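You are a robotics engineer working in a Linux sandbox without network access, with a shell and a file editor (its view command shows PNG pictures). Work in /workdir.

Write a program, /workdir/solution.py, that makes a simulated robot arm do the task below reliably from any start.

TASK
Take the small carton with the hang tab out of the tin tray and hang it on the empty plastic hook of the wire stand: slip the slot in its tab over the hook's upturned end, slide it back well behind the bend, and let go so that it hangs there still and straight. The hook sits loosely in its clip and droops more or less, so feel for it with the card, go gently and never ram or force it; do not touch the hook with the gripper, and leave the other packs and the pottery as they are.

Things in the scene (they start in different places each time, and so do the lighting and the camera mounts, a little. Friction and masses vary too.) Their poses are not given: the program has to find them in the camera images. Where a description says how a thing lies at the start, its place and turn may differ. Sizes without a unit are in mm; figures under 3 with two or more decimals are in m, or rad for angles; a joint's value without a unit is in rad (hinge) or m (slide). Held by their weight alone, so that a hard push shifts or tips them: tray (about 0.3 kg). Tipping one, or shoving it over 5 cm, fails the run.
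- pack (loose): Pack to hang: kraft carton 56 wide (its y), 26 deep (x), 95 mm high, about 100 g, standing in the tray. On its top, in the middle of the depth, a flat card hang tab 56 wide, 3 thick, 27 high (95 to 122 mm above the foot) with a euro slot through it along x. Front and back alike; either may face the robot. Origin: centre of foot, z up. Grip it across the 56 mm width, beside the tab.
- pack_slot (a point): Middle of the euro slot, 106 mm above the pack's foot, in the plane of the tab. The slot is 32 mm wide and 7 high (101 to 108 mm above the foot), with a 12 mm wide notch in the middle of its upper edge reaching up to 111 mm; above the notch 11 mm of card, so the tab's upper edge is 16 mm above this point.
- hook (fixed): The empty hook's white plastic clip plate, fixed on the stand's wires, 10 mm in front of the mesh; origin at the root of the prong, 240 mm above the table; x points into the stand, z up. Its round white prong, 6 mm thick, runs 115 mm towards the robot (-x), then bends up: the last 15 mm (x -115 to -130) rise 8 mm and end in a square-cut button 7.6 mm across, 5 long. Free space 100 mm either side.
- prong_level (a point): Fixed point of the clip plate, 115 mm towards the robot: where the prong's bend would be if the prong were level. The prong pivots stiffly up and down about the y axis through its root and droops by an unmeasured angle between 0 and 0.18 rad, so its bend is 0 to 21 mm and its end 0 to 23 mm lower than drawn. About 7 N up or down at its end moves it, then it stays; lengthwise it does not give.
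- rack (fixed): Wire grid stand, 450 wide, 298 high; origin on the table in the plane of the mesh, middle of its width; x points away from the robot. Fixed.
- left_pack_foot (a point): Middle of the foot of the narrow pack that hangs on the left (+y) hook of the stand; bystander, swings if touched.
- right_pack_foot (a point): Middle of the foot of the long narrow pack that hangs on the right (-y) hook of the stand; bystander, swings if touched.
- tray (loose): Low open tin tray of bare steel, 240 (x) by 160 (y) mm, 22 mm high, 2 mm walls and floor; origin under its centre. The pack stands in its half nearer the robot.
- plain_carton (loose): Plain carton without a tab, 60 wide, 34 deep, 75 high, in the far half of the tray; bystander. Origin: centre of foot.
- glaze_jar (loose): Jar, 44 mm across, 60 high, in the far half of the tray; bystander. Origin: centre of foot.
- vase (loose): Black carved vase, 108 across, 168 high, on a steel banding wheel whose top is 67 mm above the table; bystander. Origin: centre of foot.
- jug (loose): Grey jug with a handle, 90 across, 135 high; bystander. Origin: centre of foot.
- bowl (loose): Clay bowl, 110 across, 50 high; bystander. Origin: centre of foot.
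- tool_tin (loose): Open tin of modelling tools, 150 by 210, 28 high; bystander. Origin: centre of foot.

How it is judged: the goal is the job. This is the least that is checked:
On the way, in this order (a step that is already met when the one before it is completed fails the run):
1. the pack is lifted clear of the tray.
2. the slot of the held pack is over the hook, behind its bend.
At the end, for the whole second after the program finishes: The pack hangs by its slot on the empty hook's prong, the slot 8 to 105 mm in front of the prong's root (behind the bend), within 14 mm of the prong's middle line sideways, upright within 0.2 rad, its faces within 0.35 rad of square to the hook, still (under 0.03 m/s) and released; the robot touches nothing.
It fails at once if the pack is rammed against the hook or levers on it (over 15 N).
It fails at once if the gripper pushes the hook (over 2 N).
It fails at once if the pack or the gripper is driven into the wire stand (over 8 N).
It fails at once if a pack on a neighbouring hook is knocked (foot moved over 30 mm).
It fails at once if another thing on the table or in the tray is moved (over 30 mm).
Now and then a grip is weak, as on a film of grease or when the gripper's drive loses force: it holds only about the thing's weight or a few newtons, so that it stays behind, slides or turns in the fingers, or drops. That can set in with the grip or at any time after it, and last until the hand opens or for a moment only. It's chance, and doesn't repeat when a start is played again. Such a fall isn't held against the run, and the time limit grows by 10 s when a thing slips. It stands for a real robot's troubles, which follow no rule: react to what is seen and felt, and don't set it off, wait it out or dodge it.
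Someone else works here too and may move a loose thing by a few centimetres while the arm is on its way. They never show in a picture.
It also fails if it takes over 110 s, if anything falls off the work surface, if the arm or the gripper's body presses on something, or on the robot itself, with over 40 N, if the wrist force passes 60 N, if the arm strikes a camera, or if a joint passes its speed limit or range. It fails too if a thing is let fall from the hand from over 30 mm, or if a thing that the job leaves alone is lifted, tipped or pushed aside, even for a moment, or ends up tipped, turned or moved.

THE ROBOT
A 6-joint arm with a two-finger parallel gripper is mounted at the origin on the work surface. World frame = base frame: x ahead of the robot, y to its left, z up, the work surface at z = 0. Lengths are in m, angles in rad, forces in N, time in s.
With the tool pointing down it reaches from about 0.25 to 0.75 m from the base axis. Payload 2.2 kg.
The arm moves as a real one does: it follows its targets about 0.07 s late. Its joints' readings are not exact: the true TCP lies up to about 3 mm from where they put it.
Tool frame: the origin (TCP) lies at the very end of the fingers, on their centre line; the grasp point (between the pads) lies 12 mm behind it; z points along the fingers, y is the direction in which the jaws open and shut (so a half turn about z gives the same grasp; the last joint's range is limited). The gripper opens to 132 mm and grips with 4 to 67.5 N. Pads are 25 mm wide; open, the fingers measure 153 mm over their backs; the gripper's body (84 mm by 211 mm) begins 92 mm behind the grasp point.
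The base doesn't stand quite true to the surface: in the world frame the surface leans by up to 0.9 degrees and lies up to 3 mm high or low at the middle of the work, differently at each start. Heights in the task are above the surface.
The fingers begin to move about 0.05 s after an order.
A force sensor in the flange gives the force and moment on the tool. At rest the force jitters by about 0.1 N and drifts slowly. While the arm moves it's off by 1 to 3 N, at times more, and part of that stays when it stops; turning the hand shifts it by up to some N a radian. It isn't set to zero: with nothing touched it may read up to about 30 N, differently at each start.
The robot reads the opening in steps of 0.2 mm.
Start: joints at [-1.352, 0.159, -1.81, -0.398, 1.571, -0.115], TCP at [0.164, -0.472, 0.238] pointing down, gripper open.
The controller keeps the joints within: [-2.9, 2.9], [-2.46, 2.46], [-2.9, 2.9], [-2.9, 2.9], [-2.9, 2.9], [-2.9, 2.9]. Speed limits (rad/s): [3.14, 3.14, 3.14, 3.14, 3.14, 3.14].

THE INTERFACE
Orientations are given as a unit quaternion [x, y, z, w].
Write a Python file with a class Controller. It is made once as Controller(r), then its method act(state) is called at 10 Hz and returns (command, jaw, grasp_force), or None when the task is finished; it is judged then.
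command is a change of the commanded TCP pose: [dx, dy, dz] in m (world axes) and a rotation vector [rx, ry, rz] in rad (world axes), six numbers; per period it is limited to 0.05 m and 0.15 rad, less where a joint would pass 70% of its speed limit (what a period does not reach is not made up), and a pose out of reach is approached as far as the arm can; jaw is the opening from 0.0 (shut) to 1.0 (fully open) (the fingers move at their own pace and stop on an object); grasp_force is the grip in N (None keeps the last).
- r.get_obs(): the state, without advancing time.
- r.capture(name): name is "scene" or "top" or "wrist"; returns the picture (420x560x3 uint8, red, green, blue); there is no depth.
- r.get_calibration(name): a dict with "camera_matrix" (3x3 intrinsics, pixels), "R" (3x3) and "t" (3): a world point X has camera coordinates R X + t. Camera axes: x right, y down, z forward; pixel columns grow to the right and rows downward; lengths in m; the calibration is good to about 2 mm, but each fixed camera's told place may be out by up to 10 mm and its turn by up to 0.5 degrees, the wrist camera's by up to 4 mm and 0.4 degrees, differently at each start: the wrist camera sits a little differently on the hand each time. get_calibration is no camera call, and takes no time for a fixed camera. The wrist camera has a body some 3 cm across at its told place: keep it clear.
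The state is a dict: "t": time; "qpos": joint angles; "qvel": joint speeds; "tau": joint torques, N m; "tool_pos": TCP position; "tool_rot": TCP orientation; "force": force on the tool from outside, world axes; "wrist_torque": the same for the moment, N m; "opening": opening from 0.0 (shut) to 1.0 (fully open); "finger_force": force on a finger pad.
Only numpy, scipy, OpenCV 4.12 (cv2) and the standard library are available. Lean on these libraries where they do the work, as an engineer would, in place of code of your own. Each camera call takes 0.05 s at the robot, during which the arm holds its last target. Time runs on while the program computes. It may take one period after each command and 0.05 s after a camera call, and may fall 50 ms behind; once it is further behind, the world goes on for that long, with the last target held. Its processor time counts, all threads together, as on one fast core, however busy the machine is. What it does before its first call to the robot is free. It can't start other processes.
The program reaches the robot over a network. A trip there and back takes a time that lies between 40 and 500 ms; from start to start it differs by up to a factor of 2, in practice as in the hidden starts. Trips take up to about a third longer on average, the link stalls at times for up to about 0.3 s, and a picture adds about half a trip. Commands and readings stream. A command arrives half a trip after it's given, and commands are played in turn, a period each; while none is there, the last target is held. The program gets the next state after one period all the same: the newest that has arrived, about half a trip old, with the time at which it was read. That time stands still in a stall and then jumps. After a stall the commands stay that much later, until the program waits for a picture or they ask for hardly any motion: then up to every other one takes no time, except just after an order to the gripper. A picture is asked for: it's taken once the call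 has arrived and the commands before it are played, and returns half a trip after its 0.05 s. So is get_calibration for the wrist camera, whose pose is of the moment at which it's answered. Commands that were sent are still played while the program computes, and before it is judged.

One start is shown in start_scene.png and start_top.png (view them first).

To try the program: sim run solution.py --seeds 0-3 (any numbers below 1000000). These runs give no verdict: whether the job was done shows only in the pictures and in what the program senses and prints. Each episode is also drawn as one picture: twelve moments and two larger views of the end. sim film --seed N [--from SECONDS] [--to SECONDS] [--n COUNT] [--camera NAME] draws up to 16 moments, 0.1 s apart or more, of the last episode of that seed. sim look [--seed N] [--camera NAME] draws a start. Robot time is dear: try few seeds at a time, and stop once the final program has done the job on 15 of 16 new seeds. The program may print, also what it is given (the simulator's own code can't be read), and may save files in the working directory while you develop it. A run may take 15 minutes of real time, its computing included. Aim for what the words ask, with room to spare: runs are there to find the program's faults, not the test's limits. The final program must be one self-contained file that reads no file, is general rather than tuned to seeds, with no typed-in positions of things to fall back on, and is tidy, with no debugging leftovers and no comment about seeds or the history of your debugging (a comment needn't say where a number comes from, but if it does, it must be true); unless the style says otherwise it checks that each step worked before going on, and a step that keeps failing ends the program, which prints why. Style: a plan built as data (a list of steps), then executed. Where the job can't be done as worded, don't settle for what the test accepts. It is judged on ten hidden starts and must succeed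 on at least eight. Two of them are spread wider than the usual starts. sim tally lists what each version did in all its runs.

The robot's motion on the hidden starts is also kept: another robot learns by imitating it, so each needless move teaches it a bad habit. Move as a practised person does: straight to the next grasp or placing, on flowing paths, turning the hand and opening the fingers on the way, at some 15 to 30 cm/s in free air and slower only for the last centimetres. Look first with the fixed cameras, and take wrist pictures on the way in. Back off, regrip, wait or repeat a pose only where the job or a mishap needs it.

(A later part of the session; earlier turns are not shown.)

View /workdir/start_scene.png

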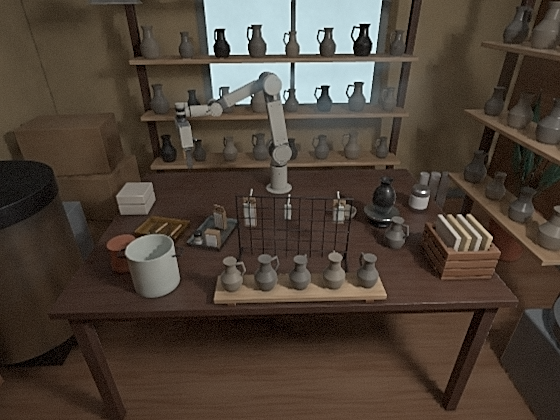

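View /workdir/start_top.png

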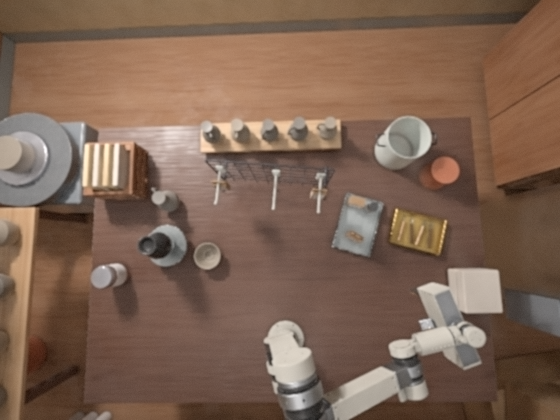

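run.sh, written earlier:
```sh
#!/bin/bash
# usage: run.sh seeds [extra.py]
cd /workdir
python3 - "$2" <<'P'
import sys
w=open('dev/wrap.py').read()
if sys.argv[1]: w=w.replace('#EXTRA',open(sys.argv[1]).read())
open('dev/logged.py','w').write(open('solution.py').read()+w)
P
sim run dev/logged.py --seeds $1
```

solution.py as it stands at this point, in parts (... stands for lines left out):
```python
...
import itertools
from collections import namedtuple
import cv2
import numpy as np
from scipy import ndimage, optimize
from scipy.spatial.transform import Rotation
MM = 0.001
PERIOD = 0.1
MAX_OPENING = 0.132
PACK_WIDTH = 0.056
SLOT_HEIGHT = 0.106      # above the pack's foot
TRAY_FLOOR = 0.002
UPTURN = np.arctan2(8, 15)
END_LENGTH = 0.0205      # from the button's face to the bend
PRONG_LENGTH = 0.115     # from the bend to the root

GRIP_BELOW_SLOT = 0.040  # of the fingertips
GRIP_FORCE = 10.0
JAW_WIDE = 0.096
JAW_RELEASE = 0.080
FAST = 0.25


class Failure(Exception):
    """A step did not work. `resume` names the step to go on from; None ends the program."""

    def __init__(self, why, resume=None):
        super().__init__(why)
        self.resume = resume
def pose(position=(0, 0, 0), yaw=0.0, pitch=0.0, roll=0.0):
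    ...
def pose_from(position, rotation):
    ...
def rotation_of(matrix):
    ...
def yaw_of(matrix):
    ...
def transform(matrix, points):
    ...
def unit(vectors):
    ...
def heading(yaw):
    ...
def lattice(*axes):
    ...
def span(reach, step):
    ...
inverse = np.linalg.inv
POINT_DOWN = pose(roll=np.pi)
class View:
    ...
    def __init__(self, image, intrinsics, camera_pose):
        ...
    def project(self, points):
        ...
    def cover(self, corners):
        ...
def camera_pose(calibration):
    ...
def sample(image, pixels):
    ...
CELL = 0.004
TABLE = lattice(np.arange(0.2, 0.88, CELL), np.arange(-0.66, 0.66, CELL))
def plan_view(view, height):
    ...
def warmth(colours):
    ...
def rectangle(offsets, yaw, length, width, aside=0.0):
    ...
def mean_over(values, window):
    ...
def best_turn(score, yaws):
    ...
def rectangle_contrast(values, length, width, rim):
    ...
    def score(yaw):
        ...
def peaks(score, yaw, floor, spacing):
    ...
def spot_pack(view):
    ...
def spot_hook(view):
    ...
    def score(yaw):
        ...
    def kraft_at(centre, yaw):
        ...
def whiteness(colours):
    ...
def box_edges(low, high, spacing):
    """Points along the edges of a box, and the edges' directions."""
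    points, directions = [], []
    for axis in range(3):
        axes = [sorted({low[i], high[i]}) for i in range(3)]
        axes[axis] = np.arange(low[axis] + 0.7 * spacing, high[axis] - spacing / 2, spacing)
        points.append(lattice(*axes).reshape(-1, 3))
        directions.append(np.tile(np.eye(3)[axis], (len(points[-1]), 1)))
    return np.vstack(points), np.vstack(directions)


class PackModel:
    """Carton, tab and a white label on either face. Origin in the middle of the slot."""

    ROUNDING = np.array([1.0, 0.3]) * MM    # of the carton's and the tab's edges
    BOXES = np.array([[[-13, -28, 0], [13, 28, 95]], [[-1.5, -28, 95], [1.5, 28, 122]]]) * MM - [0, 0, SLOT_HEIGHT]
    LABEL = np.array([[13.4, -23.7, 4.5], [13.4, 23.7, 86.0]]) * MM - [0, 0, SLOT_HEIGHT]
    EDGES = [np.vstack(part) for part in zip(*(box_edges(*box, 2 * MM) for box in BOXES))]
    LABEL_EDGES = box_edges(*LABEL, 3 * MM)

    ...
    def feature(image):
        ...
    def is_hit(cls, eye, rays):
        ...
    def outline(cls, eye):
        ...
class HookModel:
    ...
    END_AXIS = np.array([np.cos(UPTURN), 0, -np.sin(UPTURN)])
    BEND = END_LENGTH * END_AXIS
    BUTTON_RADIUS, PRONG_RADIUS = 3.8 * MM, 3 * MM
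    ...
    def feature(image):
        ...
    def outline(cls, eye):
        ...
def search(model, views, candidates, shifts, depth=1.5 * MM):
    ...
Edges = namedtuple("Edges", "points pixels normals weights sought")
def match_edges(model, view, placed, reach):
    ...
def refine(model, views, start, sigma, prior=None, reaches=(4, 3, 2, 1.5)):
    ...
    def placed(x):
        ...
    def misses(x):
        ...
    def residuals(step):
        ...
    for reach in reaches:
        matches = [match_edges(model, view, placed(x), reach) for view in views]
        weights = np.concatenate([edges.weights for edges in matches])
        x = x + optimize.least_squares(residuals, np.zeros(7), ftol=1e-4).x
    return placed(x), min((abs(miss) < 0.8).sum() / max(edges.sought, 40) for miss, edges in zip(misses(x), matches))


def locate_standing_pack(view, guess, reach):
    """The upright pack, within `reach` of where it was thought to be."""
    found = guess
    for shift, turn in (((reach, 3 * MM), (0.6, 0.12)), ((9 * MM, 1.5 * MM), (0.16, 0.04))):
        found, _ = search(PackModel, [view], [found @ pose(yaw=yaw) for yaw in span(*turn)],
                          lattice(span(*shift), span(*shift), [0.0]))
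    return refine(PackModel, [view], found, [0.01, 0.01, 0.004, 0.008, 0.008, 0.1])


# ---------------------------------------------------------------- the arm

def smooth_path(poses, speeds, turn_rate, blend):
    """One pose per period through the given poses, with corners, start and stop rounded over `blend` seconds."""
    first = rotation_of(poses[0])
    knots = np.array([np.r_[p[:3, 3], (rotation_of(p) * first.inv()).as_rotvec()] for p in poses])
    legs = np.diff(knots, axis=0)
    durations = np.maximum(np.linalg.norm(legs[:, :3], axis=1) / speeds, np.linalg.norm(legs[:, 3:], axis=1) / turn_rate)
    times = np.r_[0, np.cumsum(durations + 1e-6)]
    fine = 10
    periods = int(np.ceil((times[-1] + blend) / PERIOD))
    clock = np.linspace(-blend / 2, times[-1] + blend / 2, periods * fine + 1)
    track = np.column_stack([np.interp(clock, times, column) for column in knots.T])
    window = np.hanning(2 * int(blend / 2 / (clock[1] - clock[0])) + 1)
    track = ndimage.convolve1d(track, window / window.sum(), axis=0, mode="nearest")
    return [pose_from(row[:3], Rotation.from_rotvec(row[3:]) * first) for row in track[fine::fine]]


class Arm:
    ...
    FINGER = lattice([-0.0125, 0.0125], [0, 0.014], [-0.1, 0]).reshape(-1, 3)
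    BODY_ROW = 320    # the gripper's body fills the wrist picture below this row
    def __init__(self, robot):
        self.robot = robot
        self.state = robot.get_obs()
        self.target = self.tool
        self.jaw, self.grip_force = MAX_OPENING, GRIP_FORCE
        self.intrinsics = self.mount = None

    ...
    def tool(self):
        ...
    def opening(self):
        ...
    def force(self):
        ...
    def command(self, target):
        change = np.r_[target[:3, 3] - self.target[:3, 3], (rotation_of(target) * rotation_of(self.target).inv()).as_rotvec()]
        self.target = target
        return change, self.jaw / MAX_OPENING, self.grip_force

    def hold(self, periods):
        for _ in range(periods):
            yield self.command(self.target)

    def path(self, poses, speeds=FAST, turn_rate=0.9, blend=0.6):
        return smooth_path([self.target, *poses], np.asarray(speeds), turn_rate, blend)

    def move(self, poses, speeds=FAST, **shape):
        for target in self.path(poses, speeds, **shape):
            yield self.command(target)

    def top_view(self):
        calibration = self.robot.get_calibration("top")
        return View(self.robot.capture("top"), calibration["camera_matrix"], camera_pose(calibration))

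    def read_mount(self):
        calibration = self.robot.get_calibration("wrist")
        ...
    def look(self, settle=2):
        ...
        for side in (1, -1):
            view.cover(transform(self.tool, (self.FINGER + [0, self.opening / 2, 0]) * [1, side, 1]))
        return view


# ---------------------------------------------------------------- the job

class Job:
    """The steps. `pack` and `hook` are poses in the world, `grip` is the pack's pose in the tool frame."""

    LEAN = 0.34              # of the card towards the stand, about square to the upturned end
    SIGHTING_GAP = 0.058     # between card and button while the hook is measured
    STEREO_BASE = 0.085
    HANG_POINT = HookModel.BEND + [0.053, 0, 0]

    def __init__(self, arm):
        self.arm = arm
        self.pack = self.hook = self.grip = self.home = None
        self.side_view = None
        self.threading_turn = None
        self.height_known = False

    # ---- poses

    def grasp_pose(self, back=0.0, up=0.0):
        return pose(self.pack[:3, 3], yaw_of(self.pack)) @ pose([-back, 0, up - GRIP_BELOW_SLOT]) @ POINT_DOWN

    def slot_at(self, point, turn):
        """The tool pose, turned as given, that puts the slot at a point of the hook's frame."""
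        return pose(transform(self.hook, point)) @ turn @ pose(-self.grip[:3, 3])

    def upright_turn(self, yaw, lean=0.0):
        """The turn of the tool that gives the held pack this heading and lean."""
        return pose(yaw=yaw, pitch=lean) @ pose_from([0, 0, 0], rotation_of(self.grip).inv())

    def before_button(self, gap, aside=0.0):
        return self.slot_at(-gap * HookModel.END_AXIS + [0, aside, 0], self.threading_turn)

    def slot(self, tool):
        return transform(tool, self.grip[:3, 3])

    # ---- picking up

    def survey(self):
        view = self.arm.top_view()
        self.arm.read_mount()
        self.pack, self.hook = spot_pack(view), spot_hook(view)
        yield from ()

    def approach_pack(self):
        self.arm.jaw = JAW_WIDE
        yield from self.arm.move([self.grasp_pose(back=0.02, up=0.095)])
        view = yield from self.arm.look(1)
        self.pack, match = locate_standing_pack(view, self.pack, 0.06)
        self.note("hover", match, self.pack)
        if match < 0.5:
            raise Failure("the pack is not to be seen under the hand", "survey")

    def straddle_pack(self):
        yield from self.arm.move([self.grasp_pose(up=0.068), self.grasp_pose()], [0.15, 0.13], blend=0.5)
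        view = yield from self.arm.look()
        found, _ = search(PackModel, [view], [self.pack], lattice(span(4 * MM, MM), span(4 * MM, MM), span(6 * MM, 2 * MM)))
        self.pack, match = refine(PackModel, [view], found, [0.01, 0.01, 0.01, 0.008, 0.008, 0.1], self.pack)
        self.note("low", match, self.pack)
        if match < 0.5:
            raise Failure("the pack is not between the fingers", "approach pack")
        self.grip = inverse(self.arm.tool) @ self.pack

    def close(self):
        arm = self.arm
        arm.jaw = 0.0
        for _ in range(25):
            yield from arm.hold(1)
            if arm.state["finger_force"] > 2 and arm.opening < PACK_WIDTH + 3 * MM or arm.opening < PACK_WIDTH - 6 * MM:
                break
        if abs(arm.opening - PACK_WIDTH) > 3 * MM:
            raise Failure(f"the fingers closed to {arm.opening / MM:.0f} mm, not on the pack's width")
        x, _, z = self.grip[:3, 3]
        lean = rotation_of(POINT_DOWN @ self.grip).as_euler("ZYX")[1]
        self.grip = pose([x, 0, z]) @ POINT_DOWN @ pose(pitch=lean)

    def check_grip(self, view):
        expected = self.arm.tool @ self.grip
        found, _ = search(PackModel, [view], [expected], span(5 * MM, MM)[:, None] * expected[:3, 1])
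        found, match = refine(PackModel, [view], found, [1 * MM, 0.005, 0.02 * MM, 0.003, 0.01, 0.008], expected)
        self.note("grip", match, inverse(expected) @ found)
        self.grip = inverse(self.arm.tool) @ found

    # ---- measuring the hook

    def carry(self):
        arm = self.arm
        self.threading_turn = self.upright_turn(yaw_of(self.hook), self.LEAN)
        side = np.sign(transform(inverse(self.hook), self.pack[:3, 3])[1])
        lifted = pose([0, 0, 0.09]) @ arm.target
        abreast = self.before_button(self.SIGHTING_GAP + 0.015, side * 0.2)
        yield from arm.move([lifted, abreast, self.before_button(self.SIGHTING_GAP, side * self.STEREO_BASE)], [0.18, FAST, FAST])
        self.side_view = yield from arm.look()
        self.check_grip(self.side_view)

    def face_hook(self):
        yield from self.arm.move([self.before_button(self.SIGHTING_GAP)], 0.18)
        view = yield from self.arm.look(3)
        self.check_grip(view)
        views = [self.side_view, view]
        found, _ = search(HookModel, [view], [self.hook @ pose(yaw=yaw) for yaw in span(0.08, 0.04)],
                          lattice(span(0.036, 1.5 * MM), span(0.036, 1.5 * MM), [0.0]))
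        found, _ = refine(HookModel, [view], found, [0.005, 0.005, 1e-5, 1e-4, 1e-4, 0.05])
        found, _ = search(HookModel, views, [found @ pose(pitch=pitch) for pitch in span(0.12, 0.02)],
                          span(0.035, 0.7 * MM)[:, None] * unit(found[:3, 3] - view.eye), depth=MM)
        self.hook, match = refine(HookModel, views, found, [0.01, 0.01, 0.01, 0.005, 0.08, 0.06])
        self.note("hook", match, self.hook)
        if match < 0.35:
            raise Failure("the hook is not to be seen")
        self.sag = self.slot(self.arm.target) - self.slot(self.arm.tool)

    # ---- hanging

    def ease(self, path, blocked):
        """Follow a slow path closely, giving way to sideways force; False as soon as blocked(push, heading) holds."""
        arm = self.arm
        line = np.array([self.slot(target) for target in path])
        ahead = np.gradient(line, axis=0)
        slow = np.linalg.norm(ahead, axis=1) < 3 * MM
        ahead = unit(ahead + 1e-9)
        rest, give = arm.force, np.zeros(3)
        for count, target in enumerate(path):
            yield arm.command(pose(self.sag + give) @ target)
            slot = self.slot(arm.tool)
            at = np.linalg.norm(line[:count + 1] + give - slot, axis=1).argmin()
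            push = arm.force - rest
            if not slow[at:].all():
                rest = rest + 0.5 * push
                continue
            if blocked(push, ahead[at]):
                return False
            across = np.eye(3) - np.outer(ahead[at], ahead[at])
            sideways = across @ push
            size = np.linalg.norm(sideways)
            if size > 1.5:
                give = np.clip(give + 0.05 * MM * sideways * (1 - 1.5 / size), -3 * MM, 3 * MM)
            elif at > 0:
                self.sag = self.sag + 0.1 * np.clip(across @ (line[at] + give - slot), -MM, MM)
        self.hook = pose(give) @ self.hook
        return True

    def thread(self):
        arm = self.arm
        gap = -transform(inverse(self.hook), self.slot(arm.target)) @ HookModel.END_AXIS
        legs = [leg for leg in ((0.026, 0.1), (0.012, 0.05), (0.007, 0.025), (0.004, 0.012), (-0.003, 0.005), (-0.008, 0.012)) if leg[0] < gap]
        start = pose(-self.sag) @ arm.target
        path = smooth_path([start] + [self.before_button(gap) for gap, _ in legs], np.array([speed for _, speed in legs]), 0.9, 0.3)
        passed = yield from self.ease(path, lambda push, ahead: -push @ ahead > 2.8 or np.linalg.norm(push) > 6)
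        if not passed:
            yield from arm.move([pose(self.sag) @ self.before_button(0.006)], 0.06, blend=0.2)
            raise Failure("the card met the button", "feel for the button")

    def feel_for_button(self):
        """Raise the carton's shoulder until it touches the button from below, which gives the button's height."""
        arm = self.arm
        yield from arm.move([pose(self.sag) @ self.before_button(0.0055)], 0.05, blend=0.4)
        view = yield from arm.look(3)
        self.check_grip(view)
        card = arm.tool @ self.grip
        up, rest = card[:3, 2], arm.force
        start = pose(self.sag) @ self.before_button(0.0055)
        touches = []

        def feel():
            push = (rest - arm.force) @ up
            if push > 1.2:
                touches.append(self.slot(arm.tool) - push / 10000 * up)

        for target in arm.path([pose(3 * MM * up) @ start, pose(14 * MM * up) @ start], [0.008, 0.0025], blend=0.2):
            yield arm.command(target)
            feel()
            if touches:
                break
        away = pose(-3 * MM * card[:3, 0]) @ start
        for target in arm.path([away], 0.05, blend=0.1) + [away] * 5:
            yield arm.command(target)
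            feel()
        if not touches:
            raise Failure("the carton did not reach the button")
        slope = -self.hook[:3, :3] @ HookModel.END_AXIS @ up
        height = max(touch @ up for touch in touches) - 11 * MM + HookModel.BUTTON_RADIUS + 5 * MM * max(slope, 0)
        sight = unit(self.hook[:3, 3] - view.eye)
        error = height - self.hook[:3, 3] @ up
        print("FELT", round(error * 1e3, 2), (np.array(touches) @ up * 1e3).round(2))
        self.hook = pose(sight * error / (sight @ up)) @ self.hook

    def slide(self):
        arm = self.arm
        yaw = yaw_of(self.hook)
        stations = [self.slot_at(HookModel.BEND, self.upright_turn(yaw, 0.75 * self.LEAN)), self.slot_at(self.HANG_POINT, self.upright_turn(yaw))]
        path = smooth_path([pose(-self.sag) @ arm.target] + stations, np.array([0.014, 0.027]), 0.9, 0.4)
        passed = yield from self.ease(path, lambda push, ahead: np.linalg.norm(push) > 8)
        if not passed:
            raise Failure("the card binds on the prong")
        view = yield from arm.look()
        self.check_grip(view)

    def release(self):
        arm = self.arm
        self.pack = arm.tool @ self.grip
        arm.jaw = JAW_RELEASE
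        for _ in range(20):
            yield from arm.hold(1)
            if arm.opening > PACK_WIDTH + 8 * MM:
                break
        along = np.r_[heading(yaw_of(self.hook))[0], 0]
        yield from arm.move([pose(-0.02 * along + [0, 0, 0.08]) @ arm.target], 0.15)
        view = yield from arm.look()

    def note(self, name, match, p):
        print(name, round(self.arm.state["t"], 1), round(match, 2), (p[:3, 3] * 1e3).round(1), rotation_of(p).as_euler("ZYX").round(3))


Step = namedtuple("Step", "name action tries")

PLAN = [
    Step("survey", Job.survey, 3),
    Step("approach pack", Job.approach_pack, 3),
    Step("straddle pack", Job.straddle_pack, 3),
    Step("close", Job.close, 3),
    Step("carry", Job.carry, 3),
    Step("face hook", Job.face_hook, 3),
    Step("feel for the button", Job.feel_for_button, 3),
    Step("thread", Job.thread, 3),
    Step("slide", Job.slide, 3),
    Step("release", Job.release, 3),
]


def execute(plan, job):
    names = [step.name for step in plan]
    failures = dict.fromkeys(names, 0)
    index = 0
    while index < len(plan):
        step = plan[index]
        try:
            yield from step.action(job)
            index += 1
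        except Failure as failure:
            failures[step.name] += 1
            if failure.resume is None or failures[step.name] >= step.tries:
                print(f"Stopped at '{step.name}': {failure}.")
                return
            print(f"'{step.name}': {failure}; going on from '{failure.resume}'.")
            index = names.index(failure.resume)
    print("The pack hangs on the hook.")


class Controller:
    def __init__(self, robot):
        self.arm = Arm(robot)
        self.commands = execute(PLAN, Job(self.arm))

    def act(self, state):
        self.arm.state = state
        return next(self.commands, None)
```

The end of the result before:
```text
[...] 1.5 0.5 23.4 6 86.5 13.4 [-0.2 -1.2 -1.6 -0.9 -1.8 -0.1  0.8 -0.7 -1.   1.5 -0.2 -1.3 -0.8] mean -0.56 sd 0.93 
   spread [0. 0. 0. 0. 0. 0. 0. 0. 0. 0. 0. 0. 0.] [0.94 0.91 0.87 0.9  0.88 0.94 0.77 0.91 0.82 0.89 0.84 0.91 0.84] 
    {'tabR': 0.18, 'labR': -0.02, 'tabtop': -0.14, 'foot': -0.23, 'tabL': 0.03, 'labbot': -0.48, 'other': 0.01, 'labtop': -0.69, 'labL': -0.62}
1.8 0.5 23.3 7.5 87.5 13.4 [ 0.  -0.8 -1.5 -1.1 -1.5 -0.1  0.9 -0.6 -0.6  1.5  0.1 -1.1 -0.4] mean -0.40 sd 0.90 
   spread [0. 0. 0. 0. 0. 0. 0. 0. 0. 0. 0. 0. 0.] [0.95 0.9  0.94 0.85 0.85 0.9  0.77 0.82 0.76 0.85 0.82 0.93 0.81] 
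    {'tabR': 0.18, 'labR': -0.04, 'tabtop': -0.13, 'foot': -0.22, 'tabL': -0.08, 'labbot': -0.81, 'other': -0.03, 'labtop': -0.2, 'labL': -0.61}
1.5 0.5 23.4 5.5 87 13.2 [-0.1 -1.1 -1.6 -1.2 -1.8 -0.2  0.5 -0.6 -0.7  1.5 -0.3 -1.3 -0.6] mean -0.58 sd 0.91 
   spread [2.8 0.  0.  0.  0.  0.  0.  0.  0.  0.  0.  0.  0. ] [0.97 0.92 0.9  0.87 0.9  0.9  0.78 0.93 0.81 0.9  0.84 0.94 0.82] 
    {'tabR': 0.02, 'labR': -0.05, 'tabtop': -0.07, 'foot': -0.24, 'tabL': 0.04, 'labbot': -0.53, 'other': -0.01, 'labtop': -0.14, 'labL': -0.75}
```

```bash
cd /workdir; python3 - <<'E'
s=open('solution.py').read()
s=s.replace("np.array([1.0, 0.3]) * MM","np.array([1.8, 0.6]) * MM").replace("[13.4, -23.7, 4.5], [13.4, 23.7, 86.0]","[13.4, -23.2, 6.5], [13.4, 23.2, 87.3]")
a=s.index("def locate_standing_pack");b=s.index("# ---------------------------------------------------------------- the arm")
s=s[:a]+'''MATCH = 0.5    # share of the pack's outline that must be found in the picture


def locate_standing_pack(view, guess, reach):
    """The upright pack, within `reach` of where it was thought to be."""
    found = guess
    for shift, turn in (((reach, 3 * MM), (0.72, 0.12)), ((9 * MM, 1.5 * MM), (0.16, 0.04))):
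        found, _ = search(PackModel, [view], [found @ pose(yaw=yaw) for yaw in span(*turn)],
                          lattice(span(*shift), span(*shift), [0.0]))
    return refine(PackModel, [view], found, [0.01, 0.01, 0.002, 0.008, 0.008, 0.1])


def measure_standing_pack(view, guess):
    """The upright pack from close by, its height included."""
    axes = np.array([guess[:3, 0], guess[:3, 1], unit(guess[:3, 3] - view.eye)])
    found, _ = search(PackModel, [view], [guess], lattice(span(5 * MM, MM), span(5 * MM, MM), span(0.014, 2 * MM)) @ axes, MM)
    return refine(PackModel, [view], found, [0.01, 0.01, 0.01, 0.008, 0.008, 0.1], pose(found[:3, 3], yaw_of(guess)), (3, 2, 1.5, 1.5))


def measure_held_pack(view, expected):
    """The pack between the pads, taking it that it has not slid."""
    found, _ = search(PackModel, [view], [expected], span(5 * MM, MM)[:, None] * expected[:3, 1])
    return refine(PackModel, [view], found, [MM, 0.005, 0.02 * MM, 0.003, 0.01, 0.008], expected)


def locate_slipped_pack(view, expected):
    """The pack after sliding or turning between the pads."""
    found = expected
    for turn, forward, down in (((0.8, 0.08), (0.03, 2 * MM), np.arange(-45, 6, 3) * MM),
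                                ((0.08, 0.02), (4 * MM, MM), span(6 * MM, 1.5 * MM))):
        found, _ = search(PackModel, [view], [found @ pose(pitch=pitch) for pitch in span(*turn)],
                          lattice(span(*forward), [0.0], down) @ expected[:3, :3].T)
    return refine(PackModel, [view], found, [0.005, MM, 0.005, 0.003, 0.05, 0.003])


def measure_hook(side, front, guess):
    """The hook: its direction from the front view, then its distance and droop from both."""
    found, _ = search(HookModel, [front], [guess @ pose(yaw=yaw) for yaw in span(0.08, 0.04)],
                      lattice(span(0.039, 1.5 * MM), span(0.039, 1.5 * MM), [0.0]))
    found, _ = refine(HookModel, [front], found, [0.005, 0.005, 1e-5, 1e-4, 1e-4, 0.05])
    found, _ = search(HookModel, [side, front], [found @ pose(pitch=pitch) for pitch in span(0.12, 0.02)],
                      span(0.035, 0.7 * MM)[:, None] * unit(found[:3, 3] - front.eye), MM)
    return refine(HookModel, [side, front], found, [0.01, 0.01, 0.01, 0.005, 0.08, 0.06])


'''+s[b:]
a=s.index("class Job:");b=s.index("class Controller")
s=s[:a]+'''class Job:
    """The steps. `pack` and `hook` are poses in the world, `grip` is the held pack's pose in the tool frame."""

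    LEAN = 0.34              # of the card towards the stand, about square to the upturned end
    SIGHTING_GAP = 0.058     # between card and button while the hook is measured
    STEREO_BASE = 0.085
    THREADED = -0.008        # the gap once the button is through the slot
    HANG_POINT = HookModel.BEND + [0.053, 0, 0]
    CONTACT_STIFFNESS = 10000.0

    def __init__(self, arm):
        self.arm = arm
        self.pack = self.hook = self.rough_hook = self.grip = self.home = None
        self.side_view = self.threading_turn = None
        self.side = 0            # of the hook on which the tray lies
        self.has_slipped = False
        self.bias = np.zeros(3)  # commanded less measured position of the slot

    # ---- poses

    def grasp_pose(self, back=0.0, up=0.0):
        return pose(self.pack[:3, 3], yaw_of(self.pack)) @ pose([-back, 0, up - GRIP_BELOW_SLOT]) @ POINT_DOWN

    def slot(self, tool):
        return transform(tool, self.grip[:3, 3])

    def slot_on_hook(self, tool):
        return transform(inverse(self.hook), self.slot(tool))

    def slot_at(self, point, turn):
        """The tool pose, turned as given, that puts the slot at a point of the hook's frame."""
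        return pose(transform(self.hook, point)) @ turn @ pose(-self.grip[:3, 3])

    def turn_for(self, lean):
        """The turn of the tool that squares the held pack to the hook, leaning as given."""
        return pose(yaw=yaw_of(self.hook), pitch=lean) @ pose_from([0, 0, 0], rotation_of(self.grip).inv())

    def before_button(self, gap, aside=0.0):
        return self.slot_at(-gap * HookModel.END_AXIS + [0, aside, 0], self.threading_turn)

    def clear_of_hooks(self):
        """A way point between tray and hook that keeps the pack in front of the neighbouring prong."""
        return self.before_button(self.SIGHTING_GAP + 0.015, self.side * 0.2)

    # ---- watching the grip

    def check_held(self):
        if self.arm.opening < PACK_WIDTH - 5 * MM:
            raise Failure("the pack has left the fingers", "look for the pack")

    def regauge_grip(self, view):
        """Renew `grip` from a picture; returns how far the pack has slid and turned, or None if it has not."""
        self.check_held()
        tool = self.arm.tool
        expected = tool @ self.grip
        found, match = measure_held_pack(view, expected)
        change = inverse(expected) @ found
        self.note("grip", match, change)
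        if match > MATCH and abs(change[0, 3]) < 1.6 * MM and rotation_of(change).magnitude() < 0.04:
            self.grip = inverse(tool) @ found
            return None
        found, match = locate_slipped_pack(view, expected)
        change = inverse(expected) @ found
        self.note("slip", match, change)
        if match < MATCH - 0.1:
            return np.inf, np.inf
        self.grip = inverse(tool) @ found
        return np.linalg.norm(change[:3, 3]), rotation_of(change).magnitude()

    def check_grip(self, view):
        """One small slip is lived with; a large or a second one calls for a new grip."""
        slip = self.regauge_grip(view)
        if slip is not None:
            if self.has_slipped or slip[0] > 0.012 or slip[1] > 0.12:
                raise Failure("the pack is slipping in the fingers", "put the pack back")
            self.has_slipped = True

    # ---- picking up

    def survey(self):
        view = self.arm.top_view()
        self.arm.read_mount()
        self.pack, self.rough_hook = spot_pack(view), spot_hook(view)
        yield from ()

    def approach_pack(self):
        self.arm.jaw = JAW_WIDE
        yield from self.arm.move([self.grasp_pose(back=0.02, up=0.095)])
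        view = yield from self.arm.look(1)
        found, match = locate_standing_pack(view, self.pack, 0.066)
        self.note("hover", match, found)
        if match < MATCH:
            raise Failure("the pack is not to be seen under the hand", "look for the pack")
        self.pack = found

    def straddle_pack(self):
        arm = self.arm
        way = [above for above in [self.grasp_pose(up=0.068)] if above[2, 3] < arm.target[2, 3]]
        yield from arm.move(way + [self.grasp_pose()], 0.14, blend=0.5)
        view = yield from arm.look()
        found, match = measure_standing_pack(view, self.pack)
        self.note("low", match, found)
        if match < MATCH:
            raise Failure("the pack is not between the fingers", "approach the pack")
        self.pack = self.home = found

    def grasp(self):
        arm = self.arm
        yield from arm.close()
        if abs(arm.opening - PACK_WIDTH) > 3 * MM:
            why = f"the fingers closed to {arm.opening / MM:.0f} mm, not on the pack's width"
            yield from arm.open(JAW_WIDE)
            raise Failure(why, "approach the pack")
        x, _, z = transform(inverse(arm.tool), self.pack[:3, 3])
        lean = rotation_of(POINT_DOWN @ inverse(arm.tool) @ self.pack).as_euler("ZYX")[1]
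        self.grip = pose([x, 0, z]) @ POINT_DOWN @ pose(pitch=lean)
        self.has_slipped = False

    # ---- measuring the hook

    def carry(self):
        """To the first of two viewpoints; the hand keeps its turn from here until the button is through."""
        arm = self.arm
        self.hook = self.rough_hook
        self.threading_turn = self.turn_for(self.LEAN)
        self.side = np.sign(self.slot_on_hook(arm.target)[1])
        way = [pose([0, 0, 0.09]) @ arm.target, self.clear_of_hooks(), self.before_button(self.SIGHTING_GAP, self.side * self.STEREO_BASE)]
        for command in arm.move(way, [0.18, FAST, FAST]):
            yield command
            self.check_held()
        self.side_view = yield from arm.look()
        self.check_grip(self.side_view)

    def face_hook(self):
        arm = self.arm
        yield from arm.move([self.before_button(self.SIGHTING_GAP)], 0.18)
        view = yield from arm.look(3)
        self.check_grip(view)
        found, match = measure_hook(self.side_view, view, self.hook)
        self.note("hook", match, found)
        if match < 0.35:
            raise Failure("the hook is not to be seen", "look at the hook again")
        self.hook = found
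        self.bias = self.slot(arm.target) - self.slot(arm.tool)
        if self.has_slipped:
            raise Failure("a slip has made the slot's height uncertain", "feel for the button")

    # ---- hanging

    def ease(self, poses, speeds, blocked):
        """Follow a path closely, giving way to force across it; False as soon as blocked(push, direction) holds.

        Force is counted from where the path turns slow, since the sensor is off while the arm moves fast.
        """
        arm = self.arm
        path = smooth_path([pose(-self.bias) @ arm.target, *poses], np.array(speeds), TURN_RATE, 0.3)
        line = np.array([self.slot(target) for target in path])
        ahead = np.gradient(line, axis=0)
        slow = np.linalg.norm(ahead, axis=1) < 0.032 * PERIOD
        ahead = unit(ahead + 1e-9)
        rest, give = arm.force, np.zeros(3)
        for count, target in enumerate(path):
            yield arm.command(pose(self.bias + give) @ target)
            self.check_held()
            slot, push = self.slot(arm.tool), arm.force - rest
            at = np.linalg.norm(line[:count + 1] + give - slot, axis=1).argmin()
            if not slow[at:].all():
                rest = rest + 0.5 * push
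                continue
            if blocked(push, ahead[at]):
                return False
            across = np.eye(3) - np.outer(ahead[at], ahead[at])
            excess = np.linalg.norm(across @ push) - 1.5
            if excess > 0:
                give = np.clip(give + 0.05 * MM * excess * unit(across @ push), -3 * MM, 3 * MM)
            elif at > 0:
                self.bias = self.bias + 0.1 * np.clip(across @ (line[at] + give - slot), -MM, MM)
        self.hook = pose(give) @ self.hook
        return True

    def thread(self):
        """In along the upturned end, creeping where the card could meet the button."""
        arm = self.arm
        start = -self.slot_on_hook(arm.target) @ HookModel.END_AXIS
        legs = [(gap, speed) for gap, speed in ((0.028, 0.1), (0.014, 0.05), (0.008, 0.025), (0.004, 0.012),
                                                (-0.003, 0.005), (self.THREADED, 0.01)) if gap < start]
        passed = yield from self.ease([self.before_button(gap) for gap, _ in legs], [speed for _, speed in legs],
                                      lambda push, ahead: -push @ ahead > 2.8 or np.linalg.norm(push) > 6)
        if not passed:
            raise Failure("the card met the button", "feel for the button")

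    def slide(self):
        """Over the bend and along the prong, bringing the pack upright on the way."""
        arm = self.arm
        stations = [(HookModel.BEND, 0.75 * self.LEAN, 0.014), (self.HANG_POINT, 0.0, 0.027)]
        stations = [station for station in stations[:1] if station[0][0] > self.slot_on_hook(arm.target)[0]] + stations[1:]
        rest = arm.force
        passed = yield from self.ease([self.slot_at(point, self.turn_for(lean)) for point, lean, _ in stations],
                                      [speed for *_, speed in stations], lambda push, _: np.linalg.norm(push) > 7)
        if not passed:
            relief = pose(2 * MM * unit(arm.force - rest))
            self.hook = relief @ self.hook
            yield from arm.move([relief @ pose(self.bias) @ arm.tool], 0.05, blend=0.1)
            yield from arm.hold(6)
            raise Failure("the card binds on the prong", "slide the pack back")
        slip = self.regauge_grip((yield from arm.look()))
        offset = self.slot_on_hook(arm.tool) - HookModel.BEND
        if slip == (np.inf, np.inf) or offset[0] < 0.015 or np.linalg.norm(offset[1:]) > 9 * MM:
            raise Failure("the slot is not on the prong", "withdraw")

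    def release(self):
        arm = self.arm
        self.pack = pose(self.slot(arm.tool), yaw_of(self.hook))
        yield from arm.open(JAW_RELEASE)
        yield from arm.move([pose([0, 0, 0.08] - 0.02 * self.pack[:3, 0]) @ arm.target], 0.16)
        view = yield from arm.look(1)
        found, _ = search(PackModel, [view], [self.pack @ pose(pitch=pitch) for pitch in span(0.1, 0.05)],
                          lattice(span(0.045, 1.5 * MM), span(4.5 * MM, 1.5 * MM), [0.0]) @ self.hook[:3, :3].T)
        found, match = refine(PackModel, [view], found, [0.005, 0.005, 0.003, 0.05, 0.05, 0.1])
        self.note("hung", match, inverse(self.pack) @ found)
        if match < MATCH - 0.1:
            raise Failure("the pack is not hanging on the hook", "look for the pack")

    # ---- remedies

    def feel_for_button(self):
        """Raise the carton's shoulder until it touches the button from below, which gives the button's height."""
        arm = self.arm
        gap, shoulder = 5.5 * MM, PackModel.BOXES[0, 1, 2]
        yield from arm.move([pose(self.bias - [0, 0, 2 * MM]) @ self.before_button(gap + MM)], 0.06, blend=0.2)
        view = yield from arm.look(4)
        self.check_grip(view)
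        forward, _, up = (arm.tool @ self.grip)[:3, :3].T
        level = pose(self.bias) @ self.before_button(gap)
        rest, touches = arm.force, []

        def feel():
            push = (rest - arm.force) @ up
            if push > 1.2:
                touches.append(self.slot(arm.tool) @ up - push / self.CONTACT_STIFFNESS)

        for command in arm.move([pose(3 * MM * up) @ level, pose(14 * MM * up) @ level], [0.008, 0.0025], blend=0.2):
            yield command
            feel()
            if touches:
                break
        back = pose((arm.target - level)[:3, 3] - 7.5 * MM * up - 3 * MM * forward) @ level
        for target in arm.path([back], 0.05, blend=0.1) + [back] * 5:
            yield arm.command(target)
            feel()
        if not touches:
            raise Failure("the carton does not bear on the button", "put the pack back")
        slope = max(-self.hook[:3, :3] @ HookModel.END_AXIS @ up, 0)
        error = max(touches) + shoulder + HookModel.BUTTON_RADIUS + 5 * MM * slope - self.hook[:3, 3] @ up
        sight = unit(self.hook[:3, 3] - view.eye)
        self.note("FELT", error * 1e3, self.hook)
        self.hook = pose(sight * error / (sight @ up)) @ self.hook

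    def look_at_hook_again(self):
        """Take the side view anew, from a little higher, so that other things lie behind the hook."""
        self.hook = pose([0, 0, 0.012]) @ self.hook
        yield from self.arm.move([self.before_button(self.SIGHTING_GAP, self.side * self.STEREO_BASE)], 0.18)
        self.side_view = yield from self.arm.look()

    def withdraw(self):
        """Back along the prong with the hand on the track it came in by."""
        away = pose(self.arm.tool[:3, 3] - self.slot_at(self.HANG_POINT, self.turn_for(0.0))[:3, 3])
        way = [away @ self.slot_at(point, self.turn_for(0.0)) for point in (HookModel.BEND, [-0.015, 0, 0])]
        if not (yield from self.ease(way, [0.025, 0.02], lambda push, _: np.linalg.norm(push) > 7)):
            raise Failure("the pack is caught on the hook")

    def put_back(self):
        """Stand the pack where it was taken from, for a new grip."""
        arm = self.arm
        self.check_held()
        down = pose(self.home[:3, 3], yaw_of(self.home)) @ inverse(self.grip)
        way = [self.clear_of_hooks(), pose([0, 0, 0.07]) @ down, pose([0, 0, 0.008]) @ down]
        if -self.slot_on_hook(arm.target)[0] < 0.04:
            way.insert(0, pose(-0.05 * self.hook[:3, 0]) @ arm.target)
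        for command in arm.move(way, [FAST] * (len(way) - 1) + [0.12]):
            yield command
            self.check_held()
        yield from arm.set_down(0.016)
        yield from arm.open(JAW_WIDE)
        self.pack = self.home

    def look_for_pack(self):
        arm = self.arm
        arm.jaw = MAX_OPENING
        yield from arm.move([pose([0, 0, 0.32 - arm.target[2, 3]]) @ arm.target])
        yield from arm.look()
        raise Failure("lost")

    def note(self, name, match, p):
        print(name, round(self.arm.state["t"], 1), round(match, 2), (p[:3, 3] * 1e3).round(1), rotation_of(p).as_euler("ZYX").round(3))


Step = namedtuple("Step", "name action then", defaults=[None])
TRIES = 3

PLAN = [
    Step("survey", Job.survey),
    Step("approach the pack", Job.approach_pack),
    Step("straddle the pack", Job.straddle_pack),
    Step("grasp", Job.grasp),
    Step("carry", Job.carry),
    Step("face the hook", Job.face_hook),
    Step("thread the slot", Job.thread),
    Step("slide the pack back", Job.slide),
    Step("release", Job.release, then="done"),
    # Remedies, reached only when a step fails.
    Step("feel for the button", Job.feel_for_button, then="thread the slot"),
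    Step("look at the hook again", Job.look_at_hook_again, then="face the hook"),
    Step("withdraw", Job.withdraw, then="put the pack back"),
    Step("put the pack back", Job.put_back, then="straddle the pack"),
    Step("look for the pack", Job.look_for_pack, then="approach the pack"),
]


def execute(plan, job):
    names = [step.name for step in plan]
    failures = dict.fromkeys(names, 0)
    name = names[0]
    while name != "done":
        index = names.index(name)
        try:
            yield from plan[index].action(job)
            name = plan[index].then or names[index + 1]
        except Failure as failure:
            failures[name] += 1
            if failure.resume is None or failures[name] > TRIES:
                print(f"Stopped at '{name}': {failure}.")
                return
            print(f"'{name}': {failure}; going on with '{failure.resume}'.")
            name = failure.resume
    print("The pack hangs on the hook.")


'''+s[b:]
s=s.replace("FAST = 0.25\n","FAST = 0.25\nTURN_RATE = 0.9\n").replace("speeds=FAST, turn_rate=0.9, blend=0.6","speeds=FAST, blend=0.6").replace("np.asarray(speeds), turn_rate, blend)","np.asarray(speeds), blend)").replace("def smooth_path(poses, speeds, turn_rate, blend)","def smooth_path(poses, speeds, blend)").replace("axis=1) / turn_rate","axis=1) / TURN_RATE").replace("np.array(speeds), TURN_RATE, 0.3","np.array(speeds), 0.3")
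s=s.replace("speeds=FAST, **shape","speeds=FAST, blend=0.6").replace("speeds, **shape","speeds, blend")
s=s.replace('''    def top_view(self):''','''    def close(self):
        """Close until the fingers press on something or have met."""
        self.jaw = 0.0
        before = np.inf
        for _ in range(20):
            yield from self.hold(1)
            if self.state["finger_force"] > 0.5 * GRIP_FORCE and before - self.opening < 0.012 or self.opening < 5 * MM:
                return
            before = self.opening

    def open(self, width):
        self.jaw = width
        for _ in range(20):
            yield from self.hold(1)
            if self.opening > width - 0.012:
                return
        raise Failure("the fingers do not open")

    def set_down(self, depth):
        """Sink by up to `depth`, stopping when what is held is felt to stand."""
        yield from self.hold(3)
        rest = self.force
        for command in self.move([pose([0, 0, -depth]) @ self.target], 0.012, 0.2):
            yield command
            if self.force[2] - rest[2] > 3:
                yield self.command(self.tool)
                return

    def top_view(self):''')
s=s.replace("self.jaw, self.grip_force = MAX_OPENING, GRIP_FORCE","self.jaw = MAX_OPENING").replace("self.jaw / MAX_OPENING, self.grip_force","self.jaw / MAX_OPENING, GRIP_FORCE")
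open('solution.py','w').write(s)
E
sed -i "s/for rb,rt,ly,l0,l1,lx in .*/for rb,rt,ly,l0,l1,lx in [(1.8,.6,23.2,6.5,87.3,13.4)]:/" dev/off10.py; python3 dev/off10.py; rm data/r_*; dev/run.sh 14-21 | grep -v 'drawn'
```

```text
1.8 0.6 23.2 6.5 87.3 13.4 [ 0.4 -0.7 -1.2 -0.7 -1.3  0.3  1.1 -0.4 -0.2  1.8  0.3 -0.9 -0.2] mean -0.11 sd 0.89 
   spread [0. 0. 0. 0. 0. 0. 0. 0. 0. 0. 0. 0. 0.] [0.98 0.92 0.88 0.83 0.87 0.9  0.72 0.86 0.81 0.86 0.8  0.92 0.81] 
    {'labbot': -0.43, 'labtop': -0.31, 'tabtop': -0.14, 'foot': -0.25, 'labR': -0.09, 'other': -0.03, 'labL': -0.79, 'tabR': 0.08}
seed 14: ran (25.81 s, 0.85 s of it while the program computed)
  peaks (forces smoothed over 0.04 s; joint_speed as a share of its limit): {'wrist_N': 6.42, 'joint_speed': 0.21}
  printed:
    hover 4.3 0.88 [ 432.7 -349.3  107.3] [ 0.148 -0.008 -0.003]
    low 6.7 0.88 [ 432.2 -348.7  108.4] [ 0.14   0.004 -0.006]
    grip 11.2 0.81 [ 0.3 -1.   0. ] [-0.    -0.015  0.001]
    grip 13.3 0.81 [ 0. -0.  0.] [-0.001 -0.001  0.001]
    hook 13.3 0.99 [541.3 139.  234.7] [ 0.139 -0.116  0.001]
    grip 21.6 0.9 [ 0.1 -0.   0. ] [-0.001  0.003 -0.   ]
    hung 24.2 0.56 [ 1.6  0.3 -1.5] [0.004 0.148 0.021]
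    The pack hangs on the hook.
    log 23349
seed 15: ran (25.47 s, 0.8 s of it while the program computed)
  peaks (forces smoothed over 0.04 s; joint_speed as a share of its limit): {'wrist_N': 2.0, 'joint_speed': 0.2}
  printed:
    hover 4.1 0.78 [ 461.4 -306.5  102.5] [-0.067  0.009  0.009]
    low 6.5 0.91 [ 461.5 -305.9  103.8] [-0.063  0.014  0.012]
    grip 11.1 0.92 [0.2 3.4 0. ] [-0.003 -0.008  0.004]
    grip 13.2 0.86 [ 0.  -0.2  0. ] [-0.001 -0.003  0.003]
    hook 13.2 0.93 [562.3 185.7 249.1] [ 0.009 -0.009 -0.001]
    grip 21.4 0.88 [ 0.  -0.1  0. ] [-0.002  0.002  0.001]
    hung 24.0 0.57 [ 0.3  0.3 -0.5] [-0.001  0.138  0.022]
    The pack hangs on the hook.
    log 67419
seed 16: ran (24.23 s, 0.81 s of it while the program computed)
  peaks (forces smoothed over 0.04 s; joint_speed as a share of its limit): {'wrist_N': 3.83, 'joint_speed': 0.16}
  printed:
    hover 3.8 0.83 [ 480.5 -368.9  112.5] [-0.038  0.001 -0.002]
    low 6.0 0.94 [ 480.2 -367.8  113.9] [-0.045  0.013 -0.01 ]
    grip 10.4 0.85 [0.3 0.3 0. ] [-0.004 -0.013 -0.001]
    grip 12.3 0.87 [-0.  0.  0.] [-0.001 -0.001 -0.   ]
    hook 12.3 0.8 [555.5 185.6 238.1] [-0.028 -0.101 -0.003]
    grip 20.5 0.87 [ 0.1 -0.   0. ] [-0.003  0.002 -0.001]
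    hung 22.8 0.44 [ 0.4  0.3 -0.6] [-0.042  0.127  0.018]
    The pack hangs on the hook.
    log 33965
seed 17: ran (24.27 s, 0.84 s of it while the program computed)
  peaks (forces smoothed over 0.04 s; joint_speed as a share of its limit): {'wrist_N': 2.4, 'joint_speed': 0.22}
  printed:
    hover 4.0 0.73 [ 480.  -322.1  106.4] [0.216 0.    0.004]
    low 6.2 0.91 [ 479.4 -320.9  107.5] [0.215 0.003 0.006]
    grip 10.3 1.0 [ 0.2  0.1 -0. ] [-0.003 -0.01   0.002]
    grip 12.2 0.99 [ 0.  -0.1 -0. ] [-0.002 -0.     0.002]
    hook 12.2 0.53 [520.3 115.3 239.8] [-0.149 -0.102 -0.001]
    grip 20.5 0.94 [ 0.  -0.1  0. ] [-0.     0.001  0.001]
    hung 22.8 0.8 [ 1.2  0.3 -8.8] [-0.004  0.004  0.013]
    The pack hangs on the hook.
    log 10273
seed 18: ran (25.88 s, 0.8 s of it while the program computed)
  peaks (forces smoothed over 0.04 s; joint_speed as a share of its limit): {'wrist_N': 5.81, 'joint_speed': 0.23}
  printed:
    hover 4.5 0.82 [ 516.  -332.8  108.8] [-0.401 -0.006  0.001]
    low 7.0 0.88 [ 516.2 -332.3  111.4] [-0.408  0.001  0.003]
    grip 11.2 0.81 [ 0.6 -0.6 -0. ] [-0.001 -0.013  0.004]
    grip 13.3 0.84 [-0.  -0.2 -0. ] [-0.002 -0.     0.002]
    hook 13.3 0.67 [555.7  56.4 231.8] [ 0.035 -0.193  0.   ]
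    grip 21.7 0.81 [ 0.  -0.1 -0. ] [0.    0.001 0.001]
    hung 24.3 0.43 [-9.6  0.2 -1.4] [-0.047  0.015  0.079]
    The pack hangs on the hook.
    log 92880
seed 19: ran (27.63 s, 0.76 s of it while the program computed)
  peaks (forces smoothed over 0.04 s; joint_speed as a share of its limit): {'wrist_N': 8.61, 'joint_speed': 0.32}
  printed:
    hover 4.0 0.97 [ 476.  -214.4  104.7] [-0.545 -0.003  0.007]
    low 6.2 0.82 [ 475.5 -214.   101.9] [-0.549  0.012  0.009]
    grip 9.8 0.84 [ 0.2  1.7 -0. ] [-0.001 -0.005  0.001]
    grip 11.8 0.86 [-0.1 -0.1 -0. ] [-0.    -0.002  0.001]
    hook 11.8 0.88 [550.9  67.1 236.9] [ 0.038 -0.114  0.002]
    'thread the slot': the card met the button; going on with 'feel for the button'.
    grip 15.4 0.81 [-1.4 -0.1  0. ] [-0.003 -0.032 -0.001]
    FELT 17.1 -4.29 [550.9  67.1 236.9] [ 0.038 -0.114  0.002]
    grip 23.9 0.73 [-0.  0.  0.] [ 0.     0.003 -0.001]
    hung 26.2 0.76 [ 0.4  0.  -4. ] [ 0.051 -0.009  0.017]
    The pack hangs on the hook.
    log 40411
seed 20: ran (24.66 s, 0.81 s of it while the program computed)
  peaks (forces smoothed over 0.04 s; joint_speed as a share of its limit): {'wrist_N': 5.97, 'joint_speed': 0.27}
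  printed:
    hover 4.3 0.79 [ 452.1 -398.3  110.2] [ 0.565  0.003 -0.009]
    low 6.5 0.88 [ 452.1 -397.3  111.7] [ 0.568  0.012 -0.008]
    grip 10.8 0.81 [-0.2 -0.8 -0. ] [ 0.003 -0.009 -0.002]
    grip 12.7 0.66 [0.1 0.2 0. ] [-0.001  0.    -0.001]
    hook 12.7 0.77 [525.9 145.5 229.2] [-0.05  -0.163  0.005]
    grip 20.8 0.78 [-0.1 -0.  -0. ] [ 0.001 -0.002 -0.001]
    hung 23.2 0.87 [ 0.7  0.4 -1.7] [ 0.005 -0.019 -0.014]
    The pack hangs on the hook.
    log 39978
seed 21: ran (24.16 s, 0.77 s of it while the program computed)
  peaks (forces smoothed over 0.04 s; joint_speed as a share of its limit): {'wrist_N': 2.18, 'joint_speed': 0.21}
  printed:
    hover 4.0 0.95 [ 476.5 -277.   112.2] [-0.537  0.006 -0.018]
    low 6.2 0.89 [ 475.9 -276.3  112.9] [-0.542  0.012 -0.017]
    grip 10.4 0.82 [ 0.3 -1.  -0. ] [-0.001 -0.005 -0.003]
    grip 12.3 0.81 [-0.   0.1 -0. ] [ 0.001  0.002 -0.002]
    hook 12.3 0.75 [540.8 183.6 225.7] [ 0.139 -0.167  0.001]
    grip 20.4 0.81 [-0.1  0.1  0. ] [ 0.003  0.006 -0.004]
    hung 22.7 0.81 [ 0.1  0.4 -0.9] [ 0.008 -0.001 -0.023]
    The pack hangs on the hook.
    log 82890
8 run
```

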